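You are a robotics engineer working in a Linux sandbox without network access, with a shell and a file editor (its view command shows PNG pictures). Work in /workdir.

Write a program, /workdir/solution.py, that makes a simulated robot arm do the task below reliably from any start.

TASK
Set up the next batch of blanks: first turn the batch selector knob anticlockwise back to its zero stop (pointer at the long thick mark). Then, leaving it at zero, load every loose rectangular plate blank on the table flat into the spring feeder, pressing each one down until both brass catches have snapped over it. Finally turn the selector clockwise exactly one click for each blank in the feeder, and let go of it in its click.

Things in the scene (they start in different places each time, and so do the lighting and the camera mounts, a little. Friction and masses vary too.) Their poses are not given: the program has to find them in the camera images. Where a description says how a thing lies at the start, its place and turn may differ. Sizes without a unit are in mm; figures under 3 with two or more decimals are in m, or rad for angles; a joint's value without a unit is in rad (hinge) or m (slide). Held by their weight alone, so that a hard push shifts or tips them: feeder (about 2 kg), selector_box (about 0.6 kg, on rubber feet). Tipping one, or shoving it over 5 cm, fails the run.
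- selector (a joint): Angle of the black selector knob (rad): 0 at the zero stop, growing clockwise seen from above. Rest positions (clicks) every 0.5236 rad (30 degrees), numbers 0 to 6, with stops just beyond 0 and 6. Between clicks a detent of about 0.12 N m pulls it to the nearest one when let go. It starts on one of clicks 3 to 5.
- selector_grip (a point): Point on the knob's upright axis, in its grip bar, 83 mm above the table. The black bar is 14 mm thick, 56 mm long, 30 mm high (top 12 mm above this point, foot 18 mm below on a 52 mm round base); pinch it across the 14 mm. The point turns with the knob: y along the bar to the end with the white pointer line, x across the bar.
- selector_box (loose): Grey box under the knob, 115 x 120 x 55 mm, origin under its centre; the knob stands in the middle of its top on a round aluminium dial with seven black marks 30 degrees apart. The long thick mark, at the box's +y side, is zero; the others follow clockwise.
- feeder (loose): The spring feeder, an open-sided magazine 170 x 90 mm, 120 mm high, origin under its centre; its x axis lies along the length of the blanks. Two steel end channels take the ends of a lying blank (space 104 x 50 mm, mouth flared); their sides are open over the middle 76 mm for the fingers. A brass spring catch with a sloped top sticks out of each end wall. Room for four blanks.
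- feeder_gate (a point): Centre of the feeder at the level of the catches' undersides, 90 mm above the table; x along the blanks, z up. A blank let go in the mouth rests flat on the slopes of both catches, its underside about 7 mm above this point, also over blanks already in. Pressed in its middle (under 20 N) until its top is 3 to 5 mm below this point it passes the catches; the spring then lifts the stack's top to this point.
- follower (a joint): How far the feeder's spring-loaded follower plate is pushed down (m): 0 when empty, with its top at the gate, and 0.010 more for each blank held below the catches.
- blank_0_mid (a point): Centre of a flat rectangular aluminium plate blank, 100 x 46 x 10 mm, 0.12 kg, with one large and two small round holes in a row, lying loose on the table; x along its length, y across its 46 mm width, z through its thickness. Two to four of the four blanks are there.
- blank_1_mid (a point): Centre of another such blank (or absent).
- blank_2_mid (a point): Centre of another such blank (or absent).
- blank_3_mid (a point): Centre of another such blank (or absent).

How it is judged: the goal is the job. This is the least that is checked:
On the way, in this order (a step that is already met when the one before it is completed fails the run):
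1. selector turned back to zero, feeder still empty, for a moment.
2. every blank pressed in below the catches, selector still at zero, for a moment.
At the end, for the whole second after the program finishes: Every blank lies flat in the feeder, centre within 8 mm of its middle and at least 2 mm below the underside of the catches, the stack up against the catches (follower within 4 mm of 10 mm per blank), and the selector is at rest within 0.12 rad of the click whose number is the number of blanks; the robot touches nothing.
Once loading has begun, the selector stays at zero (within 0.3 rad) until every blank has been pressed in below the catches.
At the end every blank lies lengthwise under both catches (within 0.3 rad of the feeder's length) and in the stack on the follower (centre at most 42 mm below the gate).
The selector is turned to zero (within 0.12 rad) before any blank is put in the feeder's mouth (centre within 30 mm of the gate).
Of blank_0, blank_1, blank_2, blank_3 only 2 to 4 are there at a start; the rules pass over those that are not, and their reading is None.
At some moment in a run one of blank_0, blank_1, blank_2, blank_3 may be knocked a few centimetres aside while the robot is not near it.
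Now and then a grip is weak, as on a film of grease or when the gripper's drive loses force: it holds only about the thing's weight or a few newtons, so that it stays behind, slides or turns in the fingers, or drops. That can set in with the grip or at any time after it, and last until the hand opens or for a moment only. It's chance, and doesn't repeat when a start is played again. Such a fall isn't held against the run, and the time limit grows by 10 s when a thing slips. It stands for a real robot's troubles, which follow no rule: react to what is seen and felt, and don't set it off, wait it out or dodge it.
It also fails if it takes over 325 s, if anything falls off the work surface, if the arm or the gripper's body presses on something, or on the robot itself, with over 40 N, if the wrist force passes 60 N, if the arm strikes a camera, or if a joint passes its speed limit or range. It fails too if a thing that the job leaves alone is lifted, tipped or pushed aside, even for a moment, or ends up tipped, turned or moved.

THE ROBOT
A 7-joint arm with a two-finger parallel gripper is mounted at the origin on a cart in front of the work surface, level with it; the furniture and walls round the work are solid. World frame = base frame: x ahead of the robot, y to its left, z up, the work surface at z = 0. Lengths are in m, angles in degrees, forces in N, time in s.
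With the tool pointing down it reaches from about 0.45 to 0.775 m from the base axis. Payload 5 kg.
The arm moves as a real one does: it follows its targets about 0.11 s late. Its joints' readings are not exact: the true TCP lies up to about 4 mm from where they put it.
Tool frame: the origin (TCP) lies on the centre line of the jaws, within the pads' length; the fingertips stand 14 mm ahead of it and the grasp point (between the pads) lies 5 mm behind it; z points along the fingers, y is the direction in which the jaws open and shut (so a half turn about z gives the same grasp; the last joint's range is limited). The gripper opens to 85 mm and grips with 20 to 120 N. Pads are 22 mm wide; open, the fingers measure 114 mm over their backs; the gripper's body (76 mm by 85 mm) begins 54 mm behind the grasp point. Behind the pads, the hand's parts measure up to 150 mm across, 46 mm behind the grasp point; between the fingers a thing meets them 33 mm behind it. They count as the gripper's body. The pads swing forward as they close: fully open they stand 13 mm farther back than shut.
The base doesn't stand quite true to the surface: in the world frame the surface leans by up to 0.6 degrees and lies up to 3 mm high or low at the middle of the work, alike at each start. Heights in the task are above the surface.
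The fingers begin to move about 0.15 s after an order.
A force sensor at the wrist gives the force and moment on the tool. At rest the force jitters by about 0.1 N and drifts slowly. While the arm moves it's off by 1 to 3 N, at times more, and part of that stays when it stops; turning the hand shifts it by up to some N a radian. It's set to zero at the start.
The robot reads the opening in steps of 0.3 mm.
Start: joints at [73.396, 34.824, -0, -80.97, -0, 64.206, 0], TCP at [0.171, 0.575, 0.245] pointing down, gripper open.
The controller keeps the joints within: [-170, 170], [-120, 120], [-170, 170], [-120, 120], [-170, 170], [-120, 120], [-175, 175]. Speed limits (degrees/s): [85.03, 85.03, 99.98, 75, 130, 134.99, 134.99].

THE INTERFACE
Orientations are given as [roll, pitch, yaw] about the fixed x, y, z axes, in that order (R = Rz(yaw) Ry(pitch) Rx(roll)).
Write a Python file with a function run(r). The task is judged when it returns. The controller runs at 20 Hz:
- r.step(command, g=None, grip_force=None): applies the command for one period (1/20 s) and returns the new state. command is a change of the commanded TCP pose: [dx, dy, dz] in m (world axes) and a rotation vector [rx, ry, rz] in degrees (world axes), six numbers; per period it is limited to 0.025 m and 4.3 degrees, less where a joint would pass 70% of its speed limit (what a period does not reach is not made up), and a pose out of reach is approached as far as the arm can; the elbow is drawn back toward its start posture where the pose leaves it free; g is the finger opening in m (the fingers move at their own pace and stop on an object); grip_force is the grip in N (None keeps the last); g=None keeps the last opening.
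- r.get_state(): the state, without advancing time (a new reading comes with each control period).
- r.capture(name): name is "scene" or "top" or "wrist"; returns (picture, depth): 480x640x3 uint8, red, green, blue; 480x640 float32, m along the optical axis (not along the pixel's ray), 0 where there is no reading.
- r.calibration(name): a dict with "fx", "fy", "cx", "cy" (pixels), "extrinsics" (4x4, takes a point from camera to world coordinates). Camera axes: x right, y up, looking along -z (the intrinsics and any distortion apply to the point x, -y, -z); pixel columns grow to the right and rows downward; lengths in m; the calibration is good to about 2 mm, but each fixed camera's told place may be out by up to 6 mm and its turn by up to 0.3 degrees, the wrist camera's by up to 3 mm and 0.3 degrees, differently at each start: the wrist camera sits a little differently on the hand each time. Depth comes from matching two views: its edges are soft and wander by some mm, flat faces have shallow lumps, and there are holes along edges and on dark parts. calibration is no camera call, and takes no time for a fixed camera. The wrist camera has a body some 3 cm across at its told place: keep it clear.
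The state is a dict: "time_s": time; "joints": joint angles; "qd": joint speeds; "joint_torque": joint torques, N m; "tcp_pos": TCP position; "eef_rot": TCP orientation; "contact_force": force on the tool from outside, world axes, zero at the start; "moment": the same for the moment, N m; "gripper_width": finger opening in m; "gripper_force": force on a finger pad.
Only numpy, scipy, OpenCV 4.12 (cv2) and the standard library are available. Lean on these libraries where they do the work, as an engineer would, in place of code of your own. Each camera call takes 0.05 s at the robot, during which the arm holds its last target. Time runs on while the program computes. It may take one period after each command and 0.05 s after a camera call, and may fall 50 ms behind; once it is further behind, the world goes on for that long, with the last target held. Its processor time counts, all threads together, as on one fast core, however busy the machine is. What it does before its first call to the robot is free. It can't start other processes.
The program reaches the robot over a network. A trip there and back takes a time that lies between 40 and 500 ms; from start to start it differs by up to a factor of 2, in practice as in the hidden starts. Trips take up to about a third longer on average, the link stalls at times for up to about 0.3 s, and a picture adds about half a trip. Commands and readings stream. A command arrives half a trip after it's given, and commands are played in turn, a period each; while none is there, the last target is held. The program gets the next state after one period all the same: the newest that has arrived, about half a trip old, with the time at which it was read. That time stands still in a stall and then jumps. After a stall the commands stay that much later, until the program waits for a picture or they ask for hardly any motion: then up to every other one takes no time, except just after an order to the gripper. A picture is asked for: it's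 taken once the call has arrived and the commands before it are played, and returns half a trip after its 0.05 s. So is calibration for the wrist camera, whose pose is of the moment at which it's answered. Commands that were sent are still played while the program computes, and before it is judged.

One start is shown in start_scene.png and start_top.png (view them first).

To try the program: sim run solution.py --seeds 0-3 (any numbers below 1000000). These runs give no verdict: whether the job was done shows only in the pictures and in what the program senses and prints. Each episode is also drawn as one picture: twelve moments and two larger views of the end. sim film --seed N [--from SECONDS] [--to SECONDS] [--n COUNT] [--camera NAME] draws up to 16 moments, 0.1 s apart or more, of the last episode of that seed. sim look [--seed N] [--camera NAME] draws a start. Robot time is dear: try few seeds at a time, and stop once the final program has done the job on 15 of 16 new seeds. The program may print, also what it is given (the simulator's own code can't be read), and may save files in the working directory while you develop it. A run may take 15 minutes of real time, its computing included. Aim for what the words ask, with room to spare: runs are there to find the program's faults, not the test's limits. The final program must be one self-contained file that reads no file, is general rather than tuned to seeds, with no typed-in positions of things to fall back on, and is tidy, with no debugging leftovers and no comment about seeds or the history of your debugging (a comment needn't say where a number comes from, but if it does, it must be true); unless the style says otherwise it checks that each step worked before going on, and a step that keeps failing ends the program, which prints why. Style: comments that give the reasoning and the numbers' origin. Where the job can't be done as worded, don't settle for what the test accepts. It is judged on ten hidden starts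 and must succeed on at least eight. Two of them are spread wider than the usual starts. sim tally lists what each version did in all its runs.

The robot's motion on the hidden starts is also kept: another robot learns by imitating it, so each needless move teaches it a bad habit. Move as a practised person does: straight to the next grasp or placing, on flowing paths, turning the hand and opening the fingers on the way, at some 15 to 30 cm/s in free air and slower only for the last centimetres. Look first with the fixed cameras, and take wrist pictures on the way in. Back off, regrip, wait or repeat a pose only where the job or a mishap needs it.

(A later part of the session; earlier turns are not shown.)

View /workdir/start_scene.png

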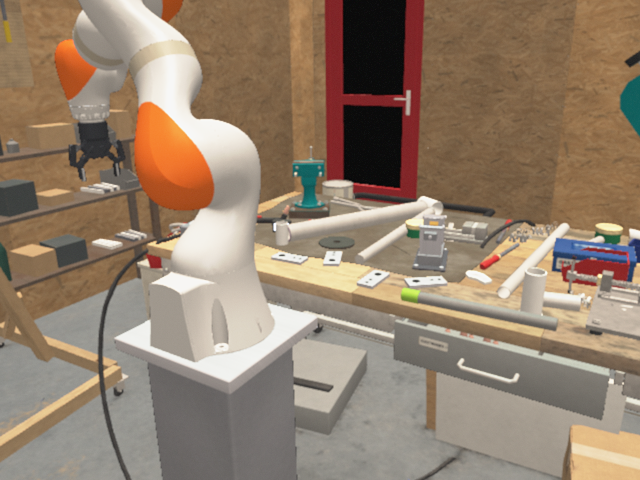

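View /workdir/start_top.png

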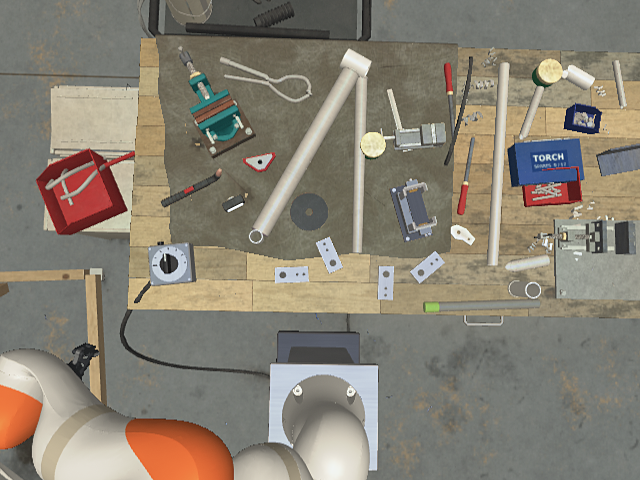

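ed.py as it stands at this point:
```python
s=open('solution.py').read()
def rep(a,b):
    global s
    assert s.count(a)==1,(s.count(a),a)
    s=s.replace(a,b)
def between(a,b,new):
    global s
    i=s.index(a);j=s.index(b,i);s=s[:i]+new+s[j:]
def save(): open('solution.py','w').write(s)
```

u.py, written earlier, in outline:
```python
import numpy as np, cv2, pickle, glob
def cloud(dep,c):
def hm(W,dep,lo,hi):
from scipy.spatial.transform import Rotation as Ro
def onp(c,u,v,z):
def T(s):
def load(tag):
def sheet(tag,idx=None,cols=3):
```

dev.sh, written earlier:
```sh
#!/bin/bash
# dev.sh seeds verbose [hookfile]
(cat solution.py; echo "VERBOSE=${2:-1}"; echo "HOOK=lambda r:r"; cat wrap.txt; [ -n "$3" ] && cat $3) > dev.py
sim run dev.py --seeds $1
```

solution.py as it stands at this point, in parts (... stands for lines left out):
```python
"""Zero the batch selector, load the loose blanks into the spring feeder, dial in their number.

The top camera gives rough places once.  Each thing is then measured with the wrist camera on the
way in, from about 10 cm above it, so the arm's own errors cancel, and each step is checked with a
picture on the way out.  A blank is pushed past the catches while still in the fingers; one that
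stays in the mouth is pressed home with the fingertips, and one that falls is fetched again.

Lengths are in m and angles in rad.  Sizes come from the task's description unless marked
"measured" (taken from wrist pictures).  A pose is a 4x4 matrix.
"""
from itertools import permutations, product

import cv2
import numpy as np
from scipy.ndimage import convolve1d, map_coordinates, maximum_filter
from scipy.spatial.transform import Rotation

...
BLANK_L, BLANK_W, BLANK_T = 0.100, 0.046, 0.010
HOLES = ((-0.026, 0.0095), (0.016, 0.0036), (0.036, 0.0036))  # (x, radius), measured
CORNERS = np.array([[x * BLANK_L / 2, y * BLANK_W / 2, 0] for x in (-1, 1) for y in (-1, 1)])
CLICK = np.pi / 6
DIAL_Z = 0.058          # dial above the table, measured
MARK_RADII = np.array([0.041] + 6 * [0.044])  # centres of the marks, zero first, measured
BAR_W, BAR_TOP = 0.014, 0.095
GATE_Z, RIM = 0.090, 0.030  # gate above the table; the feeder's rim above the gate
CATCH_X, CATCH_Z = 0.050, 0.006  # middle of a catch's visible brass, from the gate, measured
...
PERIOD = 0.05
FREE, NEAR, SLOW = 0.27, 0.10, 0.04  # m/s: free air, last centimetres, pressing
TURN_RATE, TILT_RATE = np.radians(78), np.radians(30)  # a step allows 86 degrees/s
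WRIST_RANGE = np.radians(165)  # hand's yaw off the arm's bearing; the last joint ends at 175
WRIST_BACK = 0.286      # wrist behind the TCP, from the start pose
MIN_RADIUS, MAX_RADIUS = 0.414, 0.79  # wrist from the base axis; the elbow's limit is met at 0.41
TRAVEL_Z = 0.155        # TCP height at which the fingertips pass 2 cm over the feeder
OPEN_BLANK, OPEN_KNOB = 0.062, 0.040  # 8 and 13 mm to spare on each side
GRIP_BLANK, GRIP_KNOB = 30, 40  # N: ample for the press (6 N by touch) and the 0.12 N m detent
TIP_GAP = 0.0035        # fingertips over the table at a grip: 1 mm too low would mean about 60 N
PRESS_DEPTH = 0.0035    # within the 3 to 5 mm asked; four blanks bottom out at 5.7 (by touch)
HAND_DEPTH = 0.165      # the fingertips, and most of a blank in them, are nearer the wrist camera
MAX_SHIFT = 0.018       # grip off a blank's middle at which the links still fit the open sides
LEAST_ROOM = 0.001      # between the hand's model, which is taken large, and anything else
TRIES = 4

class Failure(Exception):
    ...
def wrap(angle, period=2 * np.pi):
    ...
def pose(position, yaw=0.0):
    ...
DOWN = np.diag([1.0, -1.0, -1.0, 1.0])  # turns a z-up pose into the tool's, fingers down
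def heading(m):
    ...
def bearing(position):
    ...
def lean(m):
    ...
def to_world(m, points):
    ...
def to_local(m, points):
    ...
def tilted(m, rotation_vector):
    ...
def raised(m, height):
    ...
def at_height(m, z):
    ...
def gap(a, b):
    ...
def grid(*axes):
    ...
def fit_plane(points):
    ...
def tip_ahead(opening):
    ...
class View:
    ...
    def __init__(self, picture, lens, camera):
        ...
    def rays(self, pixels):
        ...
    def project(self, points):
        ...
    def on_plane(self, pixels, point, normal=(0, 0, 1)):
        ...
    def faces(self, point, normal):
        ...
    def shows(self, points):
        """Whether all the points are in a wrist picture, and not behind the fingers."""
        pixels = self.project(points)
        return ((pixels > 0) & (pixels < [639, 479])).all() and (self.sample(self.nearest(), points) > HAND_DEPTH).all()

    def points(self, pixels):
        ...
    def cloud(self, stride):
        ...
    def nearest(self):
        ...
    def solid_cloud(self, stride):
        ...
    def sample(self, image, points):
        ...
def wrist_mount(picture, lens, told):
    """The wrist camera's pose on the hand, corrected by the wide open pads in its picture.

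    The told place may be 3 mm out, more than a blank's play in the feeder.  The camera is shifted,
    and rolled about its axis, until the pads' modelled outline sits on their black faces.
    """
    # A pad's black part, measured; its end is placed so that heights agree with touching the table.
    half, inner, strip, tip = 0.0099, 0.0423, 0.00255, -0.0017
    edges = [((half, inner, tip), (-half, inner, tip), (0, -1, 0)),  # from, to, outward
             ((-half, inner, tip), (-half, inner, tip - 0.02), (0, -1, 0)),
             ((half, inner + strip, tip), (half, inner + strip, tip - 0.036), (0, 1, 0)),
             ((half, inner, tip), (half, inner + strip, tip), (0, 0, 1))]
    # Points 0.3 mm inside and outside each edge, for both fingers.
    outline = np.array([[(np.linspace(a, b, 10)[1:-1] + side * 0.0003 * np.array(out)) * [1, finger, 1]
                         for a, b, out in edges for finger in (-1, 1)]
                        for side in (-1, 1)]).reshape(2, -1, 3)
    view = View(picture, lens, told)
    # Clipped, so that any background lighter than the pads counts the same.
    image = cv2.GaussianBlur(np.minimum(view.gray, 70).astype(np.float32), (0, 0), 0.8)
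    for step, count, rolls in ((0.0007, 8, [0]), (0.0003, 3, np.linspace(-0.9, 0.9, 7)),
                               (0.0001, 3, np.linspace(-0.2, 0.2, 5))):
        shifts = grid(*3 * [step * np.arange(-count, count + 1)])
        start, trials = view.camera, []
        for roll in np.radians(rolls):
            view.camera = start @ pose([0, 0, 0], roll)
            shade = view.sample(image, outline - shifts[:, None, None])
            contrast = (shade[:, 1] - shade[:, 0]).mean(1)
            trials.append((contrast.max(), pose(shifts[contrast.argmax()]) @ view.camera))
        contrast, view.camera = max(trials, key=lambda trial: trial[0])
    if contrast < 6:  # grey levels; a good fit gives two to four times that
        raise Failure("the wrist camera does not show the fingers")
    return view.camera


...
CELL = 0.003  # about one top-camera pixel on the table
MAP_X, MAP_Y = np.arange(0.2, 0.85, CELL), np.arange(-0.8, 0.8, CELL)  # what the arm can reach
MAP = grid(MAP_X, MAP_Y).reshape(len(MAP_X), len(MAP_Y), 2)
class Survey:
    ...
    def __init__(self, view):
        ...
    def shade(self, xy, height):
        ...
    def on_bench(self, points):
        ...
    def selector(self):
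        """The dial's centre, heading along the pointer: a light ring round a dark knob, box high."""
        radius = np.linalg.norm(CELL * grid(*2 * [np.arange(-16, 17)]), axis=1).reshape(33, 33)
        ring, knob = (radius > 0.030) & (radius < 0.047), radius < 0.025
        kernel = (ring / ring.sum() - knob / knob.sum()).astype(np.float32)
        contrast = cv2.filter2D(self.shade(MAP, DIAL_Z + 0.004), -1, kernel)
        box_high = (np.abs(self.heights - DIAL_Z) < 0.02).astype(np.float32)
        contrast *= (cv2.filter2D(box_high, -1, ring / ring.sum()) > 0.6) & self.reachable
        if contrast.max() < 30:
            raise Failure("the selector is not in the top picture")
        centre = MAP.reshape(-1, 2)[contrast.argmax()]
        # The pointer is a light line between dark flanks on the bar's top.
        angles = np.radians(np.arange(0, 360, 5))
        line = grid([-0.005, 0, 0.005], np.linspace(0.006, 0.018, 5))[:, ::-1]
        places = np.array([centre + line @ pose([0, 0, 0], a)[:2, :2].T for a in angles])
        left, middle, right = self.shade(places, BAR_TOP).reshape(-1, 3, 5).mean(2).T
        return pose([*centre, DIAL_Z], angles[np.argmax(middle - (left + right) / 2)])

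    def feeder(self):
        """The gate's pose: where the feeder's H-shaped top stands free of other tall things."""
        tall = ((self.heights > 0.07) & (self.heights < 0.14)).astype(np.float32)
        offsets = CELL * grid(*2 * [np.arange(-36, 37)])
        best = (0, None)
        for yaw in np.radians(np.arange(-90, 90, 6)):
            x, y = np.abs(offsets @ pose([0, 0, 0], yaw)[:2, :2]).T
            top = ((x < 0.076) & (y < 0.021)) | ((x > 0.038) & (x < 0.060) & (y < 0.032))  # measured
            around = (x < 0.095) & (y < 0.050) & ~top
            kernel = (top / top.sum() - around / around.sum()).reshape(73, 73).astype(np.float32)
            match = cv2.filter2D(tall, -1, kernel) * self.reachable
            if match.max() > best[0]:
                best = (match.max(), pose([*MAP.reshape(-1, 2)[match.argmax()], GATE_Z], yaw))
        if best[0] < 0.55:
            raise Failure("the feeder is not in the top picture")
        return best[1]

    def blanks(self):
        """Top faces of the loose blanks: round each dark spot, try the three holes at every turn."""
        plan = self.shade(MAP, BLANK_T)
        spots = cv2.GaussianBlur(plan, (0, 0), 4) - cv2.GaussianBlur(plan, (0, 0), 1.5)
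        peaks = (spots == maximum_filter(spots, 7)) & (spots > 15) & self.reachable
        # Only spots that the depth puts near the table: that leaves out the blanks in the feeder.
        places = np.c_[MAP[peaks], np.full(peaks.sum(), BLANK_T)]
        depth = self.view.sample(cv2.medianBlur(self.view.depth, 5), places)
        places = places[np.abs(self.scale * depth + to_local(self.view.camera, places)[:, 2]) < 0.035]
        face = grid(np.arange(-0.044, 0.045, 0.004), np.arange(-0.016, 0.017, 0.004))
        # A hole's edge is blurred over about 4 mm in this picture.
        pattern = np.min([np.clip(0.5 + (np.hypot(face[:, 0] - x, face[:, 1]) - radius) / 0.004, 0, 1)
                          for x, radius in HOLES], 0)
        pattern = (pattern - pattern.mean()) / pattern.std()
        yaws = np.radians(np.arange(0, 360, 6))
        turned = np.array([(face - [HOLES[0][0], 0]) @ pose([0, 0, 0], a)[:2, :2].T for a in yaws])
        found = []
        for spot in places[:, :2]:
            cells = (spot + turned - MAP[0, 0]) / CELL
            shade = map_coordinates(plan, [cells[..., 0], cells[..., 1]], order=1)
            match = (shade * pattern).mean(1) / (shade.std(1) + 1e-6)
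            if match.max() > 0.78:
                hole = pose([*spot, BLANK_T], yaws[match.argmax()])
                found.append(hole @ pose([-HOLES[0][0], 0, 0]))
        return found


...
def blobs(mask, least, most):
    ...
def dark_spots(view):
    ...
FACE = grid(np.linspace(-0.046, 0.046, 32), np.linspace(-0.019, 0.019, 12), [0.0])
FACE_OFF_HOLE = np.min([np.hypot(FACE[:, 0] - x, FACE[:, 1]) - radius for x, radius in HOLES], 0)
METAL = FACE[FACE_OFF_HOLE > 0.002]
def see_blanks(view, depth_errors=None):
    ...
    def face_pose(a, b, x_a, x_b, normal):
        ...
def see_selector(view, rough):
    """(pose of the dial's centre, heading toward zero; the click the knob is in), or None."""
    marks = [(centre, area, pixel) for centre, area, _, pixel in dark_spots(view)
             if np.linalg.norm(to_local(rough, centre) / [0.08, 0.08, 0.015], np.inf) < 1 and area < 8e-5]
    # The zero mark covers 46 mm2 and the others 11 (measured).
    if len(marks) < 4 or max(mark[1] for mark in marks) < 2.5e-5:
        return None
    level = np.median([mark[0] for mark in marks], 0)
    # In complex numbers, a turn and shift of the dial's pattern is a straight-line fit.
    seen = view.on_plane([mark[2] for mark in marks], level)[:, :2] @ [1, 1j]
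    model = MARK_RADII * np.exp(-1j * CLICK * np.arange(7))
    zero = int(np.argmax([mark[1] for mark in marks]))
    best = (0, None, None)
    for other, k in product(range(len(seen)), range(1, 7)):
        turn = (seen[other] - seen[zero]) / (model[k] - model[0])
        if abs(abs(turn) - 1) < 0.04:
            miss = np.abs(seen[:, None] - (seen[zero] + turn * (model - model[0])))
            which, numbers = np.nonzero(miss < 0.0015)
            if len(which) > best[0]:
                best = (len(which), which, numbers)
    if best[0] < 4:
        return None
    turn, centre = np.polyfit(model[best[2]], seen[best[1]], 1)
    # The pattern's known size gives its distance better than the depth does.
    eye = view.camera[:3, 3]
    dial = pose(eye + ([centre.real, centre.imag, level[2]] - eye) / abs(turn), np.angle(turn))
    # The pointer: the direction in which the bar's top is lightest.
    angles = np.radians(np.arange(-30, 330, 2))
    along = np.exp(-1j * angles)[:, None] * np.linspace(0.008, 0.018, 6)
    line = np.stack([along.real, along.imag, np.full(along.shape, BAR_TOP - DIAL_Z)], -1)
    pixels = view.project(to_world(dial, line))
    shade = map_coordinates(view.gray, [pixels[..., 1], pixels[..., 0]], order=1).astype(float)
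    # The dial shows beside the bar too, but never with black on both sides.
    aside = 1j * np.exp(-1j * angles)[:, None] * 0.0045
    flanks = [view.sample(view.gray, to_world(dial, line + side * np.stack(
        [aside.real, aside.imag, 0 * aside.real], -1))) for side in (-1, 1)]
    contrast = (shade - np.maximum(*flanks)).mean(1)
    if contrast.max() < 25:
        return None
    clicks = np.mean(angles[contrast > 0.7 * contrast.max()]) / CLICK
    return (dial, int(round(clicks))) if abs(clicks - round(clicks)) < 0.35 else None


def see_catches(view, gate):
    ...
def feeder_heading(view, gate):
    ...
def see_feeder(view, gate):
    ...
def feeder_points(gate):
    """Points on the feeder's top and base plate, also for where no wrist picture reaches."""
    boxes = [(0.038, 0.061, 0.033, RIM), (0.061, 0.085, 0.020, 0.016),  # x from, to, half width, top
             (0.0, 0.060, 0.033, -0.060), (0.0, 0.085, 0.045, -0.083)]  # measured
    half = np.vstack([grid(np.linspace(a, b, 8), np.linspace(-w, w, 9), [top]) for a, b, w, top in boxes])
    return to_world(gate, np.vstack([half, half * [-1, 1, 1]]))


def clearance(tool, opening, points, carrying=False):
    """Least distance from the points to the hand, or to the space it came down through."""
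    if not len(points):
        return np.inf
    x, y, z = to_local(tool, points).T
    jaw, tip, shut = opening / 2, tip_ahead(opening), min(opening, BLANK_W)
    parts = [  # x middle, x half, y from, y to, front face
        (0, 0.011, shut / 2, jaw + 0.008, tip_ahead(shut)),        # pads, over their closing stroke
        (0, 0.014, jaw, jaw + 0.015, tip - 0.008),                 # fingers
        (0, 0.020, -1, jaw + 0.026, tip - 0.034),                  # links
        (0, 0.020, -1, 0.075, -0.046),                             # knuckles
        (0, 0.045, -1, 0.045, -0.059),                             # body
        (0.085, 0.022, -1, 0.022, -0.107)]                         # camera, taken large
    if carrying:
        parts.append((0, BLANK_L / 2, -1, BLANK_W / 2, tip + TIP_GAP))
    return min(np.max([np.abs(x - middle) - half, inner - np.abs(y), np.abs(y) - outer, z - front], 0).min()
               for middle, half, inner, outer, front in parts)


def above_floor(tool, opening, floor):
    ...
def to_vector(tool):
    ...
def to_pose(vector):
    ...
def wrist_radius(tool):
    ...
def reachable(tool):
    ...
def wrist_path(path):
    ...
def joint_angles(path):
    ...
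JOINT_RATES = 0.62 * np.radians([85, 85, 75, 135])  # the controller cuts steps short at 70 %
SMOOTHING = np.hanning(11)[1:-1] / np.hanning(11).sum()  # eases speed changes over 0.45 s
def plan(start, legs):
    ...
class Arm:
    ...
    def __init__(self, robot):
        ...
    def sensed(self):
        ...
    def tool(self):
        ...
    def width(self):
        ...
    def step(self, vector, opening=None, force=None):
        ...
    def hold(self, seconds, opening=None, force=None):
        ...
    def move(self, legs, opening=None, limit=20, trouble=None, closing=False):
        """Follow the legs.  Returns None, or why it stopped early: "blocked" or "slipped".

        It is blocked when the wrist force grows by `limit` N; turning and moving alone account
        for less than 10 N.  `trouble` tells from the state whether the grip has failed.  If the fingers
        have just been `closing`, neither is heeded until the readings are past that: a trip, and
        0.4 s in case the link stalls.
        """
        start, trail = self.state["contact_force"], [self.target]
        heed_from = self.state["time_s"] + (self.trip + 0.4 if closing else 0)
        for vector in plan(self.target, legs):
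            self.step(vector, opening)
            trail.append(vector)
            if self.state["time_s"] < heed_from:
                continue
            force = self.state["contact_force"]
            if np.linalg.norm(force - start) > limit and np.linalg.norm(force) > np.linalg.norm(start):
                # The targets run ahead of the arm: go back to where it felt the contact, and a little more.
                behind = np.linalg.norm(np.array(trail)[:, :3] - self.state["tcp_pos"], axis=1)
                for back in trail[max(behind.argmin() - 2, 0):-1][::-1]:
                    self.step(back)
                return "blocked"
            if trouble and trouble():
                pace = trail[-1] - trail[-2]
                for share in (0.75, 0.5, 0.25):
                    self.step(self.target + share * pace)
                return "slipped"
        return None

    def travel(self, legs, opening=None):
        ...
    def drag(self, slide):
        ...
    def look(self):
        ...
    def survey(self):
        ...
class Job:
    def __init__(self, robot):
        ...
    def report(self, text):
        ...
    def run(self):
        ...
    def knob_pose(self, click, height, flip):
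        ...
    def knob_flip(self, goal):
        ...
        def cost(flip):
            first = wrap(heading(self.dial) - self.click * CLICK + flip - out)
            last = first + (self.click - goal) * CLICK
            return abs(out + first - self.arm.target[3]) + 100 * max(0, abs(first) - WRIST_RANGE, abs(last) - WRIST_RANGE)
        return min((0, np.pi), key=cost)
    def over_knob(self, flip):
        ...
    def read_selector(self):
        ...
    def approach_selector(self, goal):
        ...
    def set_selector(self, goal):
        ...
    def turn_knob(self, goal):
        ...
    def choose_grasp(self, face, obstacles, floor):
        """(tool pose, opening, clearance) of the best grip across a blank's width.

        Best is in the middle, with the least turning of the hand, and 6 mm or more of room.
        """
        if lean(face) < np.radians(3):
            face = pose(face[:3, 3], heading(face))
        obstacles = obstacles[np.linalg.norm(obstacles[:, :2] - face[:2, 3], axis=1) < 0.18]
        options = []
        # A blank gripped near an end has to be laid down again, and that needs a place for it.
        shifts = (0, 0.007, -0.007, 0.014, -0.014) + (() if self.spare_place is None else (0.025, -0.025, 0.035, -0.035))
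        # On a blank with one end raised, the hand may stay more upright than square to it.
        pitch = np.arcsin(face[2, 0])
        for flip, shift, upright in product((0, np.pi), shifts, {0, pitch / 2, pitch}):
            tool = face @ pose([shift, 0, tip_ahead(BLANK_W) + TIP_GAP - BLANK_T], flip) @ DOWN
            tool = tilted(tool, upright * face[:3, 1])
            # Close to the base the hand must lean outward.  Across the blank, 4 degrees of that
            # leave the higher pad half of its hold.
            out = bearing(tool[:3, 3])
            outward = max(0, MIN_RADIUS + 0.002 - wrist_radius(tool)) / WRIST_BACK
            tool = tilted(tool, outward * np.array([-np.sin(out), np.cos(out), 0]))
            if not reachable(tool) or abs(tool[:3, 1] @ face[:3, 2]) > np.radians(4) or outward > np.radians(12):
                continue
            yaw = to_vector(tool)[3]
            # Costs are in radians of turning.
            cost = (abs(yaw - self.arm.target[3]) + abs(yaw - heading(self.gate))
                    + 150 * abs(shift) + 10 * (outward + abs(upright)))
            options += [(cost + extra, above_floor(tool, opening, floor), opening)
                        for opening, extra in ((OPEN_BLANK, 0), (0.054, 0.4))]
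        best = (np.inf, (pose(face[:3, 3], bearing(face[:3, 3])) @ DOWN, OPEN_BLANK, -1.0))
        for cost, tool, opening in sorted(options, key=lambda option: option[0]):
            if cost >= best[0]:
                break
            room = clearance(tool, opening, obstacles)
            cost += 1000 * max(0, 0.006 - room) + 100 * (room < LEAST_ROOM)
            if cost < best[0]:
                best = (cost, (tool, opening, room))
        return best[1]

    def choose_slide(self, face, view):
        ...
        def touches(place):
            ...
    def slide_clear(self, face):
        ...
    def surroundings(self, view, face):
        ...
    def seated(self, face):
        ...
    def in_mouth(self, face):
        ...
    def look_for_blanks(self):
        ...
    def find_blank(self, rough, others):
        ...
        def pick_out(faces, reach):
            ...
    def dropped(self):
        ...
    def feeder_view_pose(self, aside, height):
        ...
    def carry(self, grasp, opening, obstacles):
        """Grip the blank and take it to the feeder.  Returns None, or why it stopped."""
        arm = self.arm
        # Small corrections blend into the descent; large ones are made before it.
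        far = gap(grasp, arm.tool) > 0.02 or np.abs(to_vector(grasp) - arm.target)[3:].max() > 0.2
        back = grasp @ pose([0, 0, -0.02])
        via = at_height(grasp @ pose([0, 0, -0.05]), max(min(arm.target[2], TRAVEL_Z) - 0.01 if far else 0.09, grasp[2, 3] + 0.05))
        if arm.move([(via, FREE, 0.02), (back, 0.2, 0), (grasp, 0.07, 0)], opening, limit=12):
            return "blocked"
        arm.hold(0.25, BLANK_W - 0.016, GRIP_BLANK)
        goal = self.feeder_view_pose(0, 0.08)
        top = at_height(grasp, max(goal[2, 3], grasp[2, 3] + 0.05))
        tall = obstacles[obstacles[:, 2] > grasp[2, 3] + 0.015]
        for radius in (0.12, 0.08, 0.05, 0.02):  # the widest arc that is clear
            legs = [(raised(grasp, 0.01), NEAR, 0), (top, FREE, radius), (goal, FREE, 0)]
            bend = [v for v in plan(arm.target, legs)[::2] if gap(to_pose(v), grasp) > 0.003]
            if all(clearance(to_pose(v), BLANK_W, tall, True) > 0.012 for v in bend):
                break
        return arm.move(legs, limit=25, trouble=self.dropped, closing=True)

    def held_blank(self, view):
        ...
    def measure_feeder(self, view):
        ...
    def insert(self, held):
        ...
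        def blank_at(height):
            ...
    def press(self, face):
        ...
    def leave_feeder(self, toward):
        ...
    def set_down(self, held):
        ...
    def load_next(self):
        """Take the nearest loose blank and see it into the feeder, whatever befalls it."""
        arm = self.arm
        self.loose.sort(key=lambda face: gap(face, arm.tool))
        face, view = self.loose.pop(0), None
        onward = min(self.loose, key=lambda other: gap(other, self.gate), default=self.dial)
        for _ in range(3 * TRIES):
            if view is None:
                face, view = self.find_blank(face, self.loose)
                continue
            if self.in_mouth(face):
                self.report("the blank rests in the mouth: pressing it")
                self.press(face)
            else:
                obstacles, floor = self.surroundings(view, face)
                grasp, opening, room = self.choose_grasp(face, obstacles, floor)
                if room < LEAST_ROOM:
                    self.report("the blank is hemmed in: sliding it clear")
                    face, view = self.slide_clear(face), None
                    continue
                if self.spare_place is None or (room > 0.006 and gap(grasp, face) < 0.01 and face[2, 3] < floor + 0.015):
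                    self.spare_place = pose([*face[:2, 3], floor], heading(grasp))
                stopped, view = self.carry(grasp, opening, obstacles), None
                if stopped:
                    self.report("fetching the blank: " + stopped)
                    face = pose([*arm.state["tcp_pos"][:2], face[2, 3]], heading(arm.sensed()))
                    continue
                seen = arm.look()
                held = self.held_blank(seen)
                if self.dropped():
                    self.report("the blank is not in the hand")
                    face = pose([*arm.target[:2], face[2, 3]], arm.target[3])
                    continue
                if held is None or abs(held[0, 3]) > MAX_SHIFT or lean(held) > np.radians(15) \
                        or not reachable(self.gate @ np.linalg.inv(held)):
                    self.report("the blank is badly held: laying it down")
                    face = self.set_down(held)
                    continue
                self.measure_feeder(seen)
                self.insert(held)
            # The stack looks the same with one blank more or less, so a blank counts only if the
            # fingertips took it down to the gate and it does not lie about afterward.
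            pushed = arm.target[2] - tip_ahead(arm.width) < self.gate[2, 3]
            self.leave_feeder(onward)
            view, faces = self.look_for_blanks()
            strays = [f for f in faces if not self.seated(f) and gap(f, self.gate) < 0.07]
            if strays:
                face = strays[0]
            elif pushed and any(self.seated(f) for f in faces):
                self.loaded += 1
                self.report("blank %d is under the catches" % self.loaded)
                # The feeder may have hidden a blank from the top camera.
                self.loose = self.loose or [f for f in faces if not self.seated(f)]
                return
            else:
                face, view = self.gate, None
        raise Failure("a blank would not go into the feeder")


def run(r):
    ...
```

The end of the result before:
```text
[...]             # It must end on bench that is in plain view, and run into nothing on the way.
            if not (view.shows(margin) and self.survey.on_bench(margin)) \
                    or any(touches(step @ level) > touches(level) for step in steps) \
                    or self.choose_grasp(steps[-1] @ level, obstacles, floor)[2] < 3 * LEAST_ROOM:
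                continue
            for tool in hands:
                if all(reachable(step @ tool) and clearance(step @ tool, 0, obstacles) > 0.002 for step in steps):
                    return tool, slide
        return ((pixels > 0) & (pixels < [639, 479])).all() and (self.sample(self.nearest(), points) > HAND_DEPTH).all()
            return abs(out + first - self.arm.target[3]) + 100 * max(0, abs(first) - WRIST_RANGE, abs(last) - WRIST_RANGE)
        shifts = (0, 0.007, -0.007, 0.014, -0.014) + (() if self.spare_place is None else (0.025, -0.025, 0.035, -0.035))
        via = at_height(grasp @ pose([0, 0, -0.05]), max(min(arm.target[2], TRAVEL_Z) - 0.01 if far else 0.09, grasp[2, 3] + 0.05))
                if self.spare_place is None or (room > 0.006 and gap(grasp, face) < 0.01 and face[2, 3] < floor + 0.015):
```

```bash
cd /workdir; python3 - <<'E'
from ed import *
between("    # The zero mark covers 46","    # The pattern's known size",'''    if len(marks) < 4:
        return None
    level = np.median([mark[0] for mark in marks], 0)
    # In complex numbers, a turn and shift of the dial's pattern is a straight-line fit.
    seen = view.on_plane([mark[2] for mark in marks], level)[:, :2] @ [1, 1j]
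    model = MARK_RADII * np.exp(-1j * CLICK * np.arange(7))
    # The zero mark covers 46 mm2 and the others 11 (measured).
    same_kind = np.array([mark[1] > 2.5e-5 for mark in marks])[:, None] == (np.arange(7) == 0)
    which, numbers = [], []
    for (i, j), (a, b) in product(permutations(range(len(seen)), 2), combinations(range(7), 2)):
        turn = (seen[j] - seen[i]) / (model[b] - model[a])
        if abs(abs(turn) - 1) < 0.04:
            miss = np.abs(seen[:, None] - (seen[i] + turn * (model - model[a])))
            hits = np.nonzero((miss < 0.0015) & same_kind)
            if len(hits[0]) > len(which):
                which, numbers = hits
    # If the bar hides the zero mark, only all six others tell where it is.
    if len(which) < (4 if 0 in numbers else 6):
        return None
    turn, centre = np.polyfit(model[numbers], seen[which], 1)
''')
between("    # The pointer: the direction in which","    if contrast.max() < 25",'''    # The pointer is the one light line on the bar's top that has black on both sides.
    angles = np.radians(np.arange(-30, 330, 2))
    line = grid(np.linspace(0.008, 0.018, 6), [-0.0045, 0, 0.0045], [BAR_TOP - DIAL_Z])
    places = np.array([to_world(dial @ pose([0, 0, 0], -angle), line) for angle in angles])
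    left, middle, right = np.moveaxis(view.sample(view.gray, places).reshape(-1, 6, 3), 2, 0)
    contrast = (middle - np.maximum(left, right)).mean(1)
''')
rep("import permutations, product","import combinations, permutations, product")
rep("""        return ((pixels > 0) & (pixels < [639, 479])).all() and (self.sample(self.nearest(), points) > HAND_DEPTH).all()
""","""        inside = ((pixels > 0) & (pixels < [639, 479])).all()
        return inside and (self.sample(self.nearest(), points) > HAND_DEPTH).all()
""")
rep("""            return abs(out + first - self.arm.target[3]) + 100 * max(0, abs(first) - WRIST_RANGE, abs(last) - WRIST_RANGE)
""","""            beyond = max(0, abs(first) - WRIST_RANGE, abs(last) - WRIST_RANGE)
            return abs(out + first - self.arm.target[3]) + 100 * beyond
""")
rep("""        shifts = (0, 0.007, -0.007, 0.014, -0.014) + (() if self.spare_place is None else (0.025, -0.025, 0.035, -0.035))
""","""        shifts = [0, 0.007, -0.007, 0.014, -0.014]
        if self.spare_place is not None:
            shifts += [0.025, -0.025, 0.035, -0.035]
""")
rep("""        via = at_height(grasp @ pose([0, 0, -0.05]), max(min(arm.target[2], TRAVEL_Z) - 0.01 if far else 0.09, grasp[2, 3] + 0.05))
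""","""        lined_up = min(arm.target[2], TRAVEL_Z) - 0.01 if far else 0.09
        via = at_height(grasp @ pose([0, 0, -0.05]), max(lined_up, grasp[2, 3] + 0.05))
""")
rep("""                if self.spare_place is None or (room > 0.006 and gap(grasp, face) < 0.01 and face[2, 3] < floor + 0.015):
""","""                in_the_open = room > 0.006 and gap(grasp, face) < 0.01 and face[2, 3] < floor + 0.015
                if in_the_open or self.spare_place is None:
""")
rep("""        for less than 10 N.  `trouble` tells from the state whether the grip has failed.  If the fingers
        have just been `closing`, neither is heeded until the readings are past that: a trip, and
        0.4 s in case the link stalls.""","""        for less than 10 N.  `trouble` tells from the state whether the grip has failed.  If the
        fingers have just been `closing`, neither is heeded until the readings are past that: a
        trip, and 0.4 s in case the link stalls.""")
rep("""# Costs are in radians of turning.""","""# Costs count in radians of turning; 1 mm of missing room is as bad as 1 rad.""")
rep("""stays in the mouth is pressed home with the fingertips, and one that falls is fetched again.

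Lengths are in m and angles in rad.  Sizes come from the task's description unless marked
"measured" (taken from wrist pictures).  A pose is a 4x4 matrix.""","""stays in the mouth is pressed home with the fingertips, and one that falls is fetched again, after
being drawn into the open if the fingers cannot get round it.

Lengths are in m and angles in rad.  Sizes come from the task's description unless marked
"measured" (from wrist pictures) or "by touch" (from the force sensor).  A pose is a 4x4 matrix.""")
rep("# fingertips over the table at a grip: 1 mm too low would mean about 60 N","# fingertips over the table at a grip; 1 mm into it would mean about 60 N")
rep("""    parts = [  # x middle, x half, y from, y to, front face
""","""    # Boxes round the hand, mirrored in y.  Fingers and links are estimated from wrist pictures.
    parts = [  # x middle, x half, y from, y to, front face
""")
rep("""(0.0, 0.085, 0.045, -0.083)]  # measured""","""(0.0, 0.085, 0.045, -0.083)]  # from wrist pictures""")
rep("""        if match.max() > 0.78:""","""        if match.max() > 0.78:  # blanks score 0.87 or more, the clutter 0.71 at most""")
save()
E
cat > t7.py <<'E'
from u import *
import sys,types
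src=open('solution.py').read()
for k in ("    if contrast < 6:","        if contrast.max() < 30:","        if best[0] < 0.55:","    if contrast.max() < 25:"):
    ind=k[:len(k)-len(k.lstrip())];e=k.strip()[3:].split(' <')[0];src=src.replace("\n"+k,"\n%sSC.append(round(float(%s),2))\n%s"%(ind,e,k))
S=types.ModuleType('solution');S.SC=[];exec(src,S.__dict__);sys.modules['solution']=S
for f in sorted(glob.glob('data/r*')):
    D=load(f[6:12]);S.SC.clear();p=D['pics'][0];told=np.linalg.inv(T(p[2]))@D['lens']['extrinsics'];S.wrist_mount(p[1],D['lens'],told)
    sv=S.Survey(D['V'][1]);dial=sv.selector();sv.feeder();o=[]
    for v,p in zip(D['V'][2:],D['pics'][2:]):
        if p[0]=='wrist' and S.gap(T(p[2]),dial)<.03:
            r=S.see_selector(v,dial);o.append(r and (r[1],round(np.degrees(S.heading(r[0])))))
    qd=max(np.abs(p[2]['qd']).max() for p in D['pics'])
    print(f[6:12],S.SC,o,round(qd,2))
E
python3 t7.py
cat > knob.txt <<'E'
class _K:
    def __init__(s,r): s.r=r;s.n=None;s.k=0
    def __getattr__(s,n): return getattr(s.r,n)
    def step(s,c,g=None,f=None):
        if g==0.0 and f==GRIP_KNOB and s.n is None: s.k+=1;s.n=0
        if g is not None and g>0: s.n=None
        if s.n is not None:
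            s.n+=1
            if s.k in(1,3) and s.n>(22 if s.k==1 else 12): g=.034
        return s.r.step(c,g,f)
HOOK=_K
E
./dev.sh 46 1 knob.txt; ./dev.sh 51 1
```

```text
168257 [25.29, 163.13, 0.85, 160.35, 163.74, 164.19, 163.73] [(4, 137), (0, 137), (0, 137), (3, 137)] 3.8
228572 [19.95, 142.3, 0.85, 138.55, 147.54, 147.68, 141.16] [(4, 80), (0, 80), (0, 80), (4, 80)] 4.51
253564 [24.6, 175.18, 0.83, 156.9, 163.26, 162.71, 156.71] [(4, 92), (0, 92), (0, 92), (4, 92)] 4.11
298316 [27.75, 142.68, 0.87, 156.75, 161.56] [(5, 121), (0, 121)] 4.49
313355 [27.5, 129.49, 0.88, 160.41, 152.17, 150.48, 159.12] [(5, 80), (0, 80), (0, 80), (4, 80)] 4.84
394547 [23.25, 145.31, 0.88, 155.27, 160.26, 160.51, 156.37] [(5, 75), (0, 75), (0, 75), (2, 75)] 5.53
414990 [17.68, 149.24, 0.83, 156.13, 161.66, 159.82, 153.98] [(5, 70), (0, 70), (0, 70), (3, 70)] 5.11
453792 [16.11, 152.66, 0.82, 147.24, 143.95, 144.17, 143.35] [(3, 101), (0, 100), (0, 100), (4, 101)] 3.8
559302 [24.0, 130.52, 0.86, 172.55, 176.59, 176.51, 173.85] [(5, 71), (0, 71), (0, 71), (2, 71)] 5.68
710009 [19.04, 164.79, 0.8, 166.21, 168.59] [(5, 69), (0, 69)] 4.48
757660 [25.31, 151.4, 0.86, 169.37, 175.55] [(3, 53), (0, 53)] 4.07
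772032 [25.57, 152.12, 0.81, 159.22, 163.38, 162.4, 163.23] [(3, 72), (0, 72), (0, 72), (4, 72)] 3.95
791356 [25.28, 167.0, 0.81, 158.74, 172.21, 172.7, 161.1] [(3, 97), (0, 97), (0, 97), (3, 97)] 4.41
872485 [24.79, 149.07, 0.86, 159.99, 177.23, 177.65, 158.87] [(4, 91), (0, 91), (0, 91), (4, 91)] 4.27
941385 [22.96, 162.31, 0.86, 174.85, 176.28, 177.74, 174.4] [(4, 96), (0, 96), (0, 96), (4, 96)] 3.96
980125 [19.93, 154.13, 0.86, 169.18, 174.88, 175.1, 168.11] [(5, 95), (0, 95), (0, 95), (4, 95)] 4.09
seed 46: ran (39.67 s, 0.61 s of it while the program computed)
  peaks (forces smoothed over 0.04 s; joint_speed as a share of its limit): {'wrist_N': 13.89, 'joint_speed': 0.62}
  printed:
          2.7 read_selector (array([426.7, 309.2,  61.9, 125.3,   0. ]), 4)
      5.4 s  turning the knob: slipped
          6.5 read_selector (array([425.6, 309. ,  60.6, 125.3,   0. ]), 2)
          10.5 read_selector (array([425.3, 308.8,  61.1, 125.2,   0. ]), 0)
     10.5 s  selector at click 0
          12.8 look_for_blanks ([], array([ 605., -281.,   90.,    6.,    0.]))
          12.8 find_blank (array([466.,   4.,  10.,   0.,   0.]), array([464.1,   5.5,  11. ,   1.5,   0.6]))
          16.2 carry (array([464.1,   5.5,  16.1,   1.5,   0. ]), 0.062, 26.7, None)
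          16.4 held_blank (array([-0.3, -0.1,  4.7,  0. ,  0. ]), 0.045633, 14.2)
          16.4 measure_feeder [ 599.4 -278.7   89.4    4.2    0. ]
          19.6 look_for_blanks ([array([ 0.2,  0.1,  0. , -0. ,  0.2])], array([ 600. , -278.6,   89.5,    4.3,    0. ]))
     19.6 s  blank 1 is under the catches
          21.2 look_for_blanks ([], array([ 600. , -278.6,   89.5,    4.3,    0. ]))
          21.2 find_blank (array([ 399. , -159.5,   10. ,  -60. ,    0. ]), array([ 395.4, -159.7,   10.5,  -59.8,    0.2]))
          24.3 carry (array([ 395.4, -159.7,   15.5,  -59.8,    0. ]), 0.062, 32.0, None)
          24.6 held_blank (array([-0.3, -0.1,  4.8, -0.1,  0. ]), 0.045058999999999995, 30.8)
          24.6 measure_feeder [ 599.8 -278.4   89.6    4.4    0. ]
          27.7 look_for_blanks ([array([ 0.2,  0.2, -0.1,  0.1,  0.2])], array([ 600.1, -278.5,   89.5,    4.3,    0. ]))
     27.7 s  blank 2 is under the catches
          30.4 read_selector (array([426.6, 308.6,  61.6, 125.2,   0. ]), 0)
     33.0 s  turning the knob: slipped
          34.2 read_selector (array([426.3, 308.2,  61.7, 125.2,   0. ]), 0)
          38.3 read_selector (array([426.1, 308.2,  61.6, 125.1,   0. ]), 2)
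     38.3 s  selector at click 2
     38.3 s  done: 2 blanks loaded, selector at click 2
    tag 968552 [-0.9 -0.3 -0.2 -0.8 -0.2 -0.4]
seed 46 drawn, picture: /workdir/pics/film_37_46.png
1 run
seed 51: ran (42.51 s, 0.81 s of it while the program computed)
  peaks (forces smoothed over 0.04 s; joint_speed as a share of its limit): {'wrist_N': 13.0, 'joint_speed': 0.61}
  printed:
          2.7 read_selector (array([470.6, 394. ,  62. , 127.3,   0. ]), 4)
          7.4 read_selector (array([469.8, 393.6,  60.8, 127.4,   0. ]), 0)
      7.4 s  selector at click 0
          8.8 look_for_blanks ([], array([ 572., -272.,   90.,  -12.,    0.]))
          8.8 find_blank (array([380., 222.,  10.,  90.,   0.]), array([379.8, 215.7,  13.5,  88.6,   0.5]))
          12.9 carry (array([379.8, 215.7,  18.5,  88.6,   0. ]), 0.062, 43.0, None)
          13.2 held_blank (array([-0.2,  0. ,  5.1,  0. ,  0. ]), 0.045058999999999995, 30.9)
          13.2 measure_feeder [ 569.7 -275.2   90.2   -9.7    0. ]
          16.4 look_for_blanks ([array([ 0.2, -0. , -0. ,  0. ,  0.3])], array([ 569.8, -274.9,   90. ,   -9.7,    0. ]))
     16.4 s  blank 1 is under the catches
          18.1 look_for_blanks ([], array([ 569.8, -274.9,   90. ,   -9.7,    0. ]))
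          18.1 find_blank (array([ 410.3, -363.1,   10. ,   96. ,    0. ]), array([ 410.4, -371.9,   10.2,   98.5,    0.1]))
          21.3 carry (array([ 410.4, -371.9,   15.2,  -81.5,    0. ]), 0.062, 14.1, None)
          21.6 held_blank (array([-0.6,  0. ,  5.4,  0. ,  0. ]), 0.045058999999999995, 30.8)
          21.6 measure_feeder [ 569.8 -274.7   89.8   -9.7    0. ]
          24.9 look_for_blanks ([array([  0.2,   0.1,   0. , 180. ,   0.4])], array([ 569.9, -275. ,   89.9,   -9.7,    0. ]))
     24.9 s  blank 2 is under the catches
          26.7 look_for_blanks ([], array([ 569.9, -275. ,   89.9,   -9.7,    0. ]))
          26.7 find_blank (array([ 422.3, -141.9,   10. ,  -96. ,    0. ]), array([ 423.4, -147.2,   11.3,  -96.5,    0.3]))
          30.1 carry (array([ 423.4, -147.2,   16.3,  -96.5,    0. ]), 0.062, 26.9, None)
          30.3 held_blank (array([-0.4,  0. ,  5.4,  0.1,  0. ]), 0.045058999999999995, 30.8)
          30.3 measure_feeder [ 569.8 -275.    89.8   -9.6    0. ]
          33.6 look_for_blanks ([array([ 0.3, -0.1, -0. ,  0.1,  0.6])], array([ 569.8, -275. ,   89.9,   -9.7,    0. ]))
     33.6 s  blank 3 is under the catches
          36.5 read_selector (array([469.6, 393.9,  61.2, 127.3,   0. ]), 0)
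          41.1 read_selector (array([470.1, 394. ,  61.8, 127.3,   0. ]), 3)
     41.1 s  selector at click 3
     41.1 s  done: 3 blanks loaded, selector at click 3
    tag 780745 [-0.4 -0.6 -1.3 -0.  -0.5 -0.6 -0.1  0.1  0.2 -0.8 -0.3 -0.5]
seed 51 drawn, picture: /workdir/pics/film_38_51.png
1 run
```

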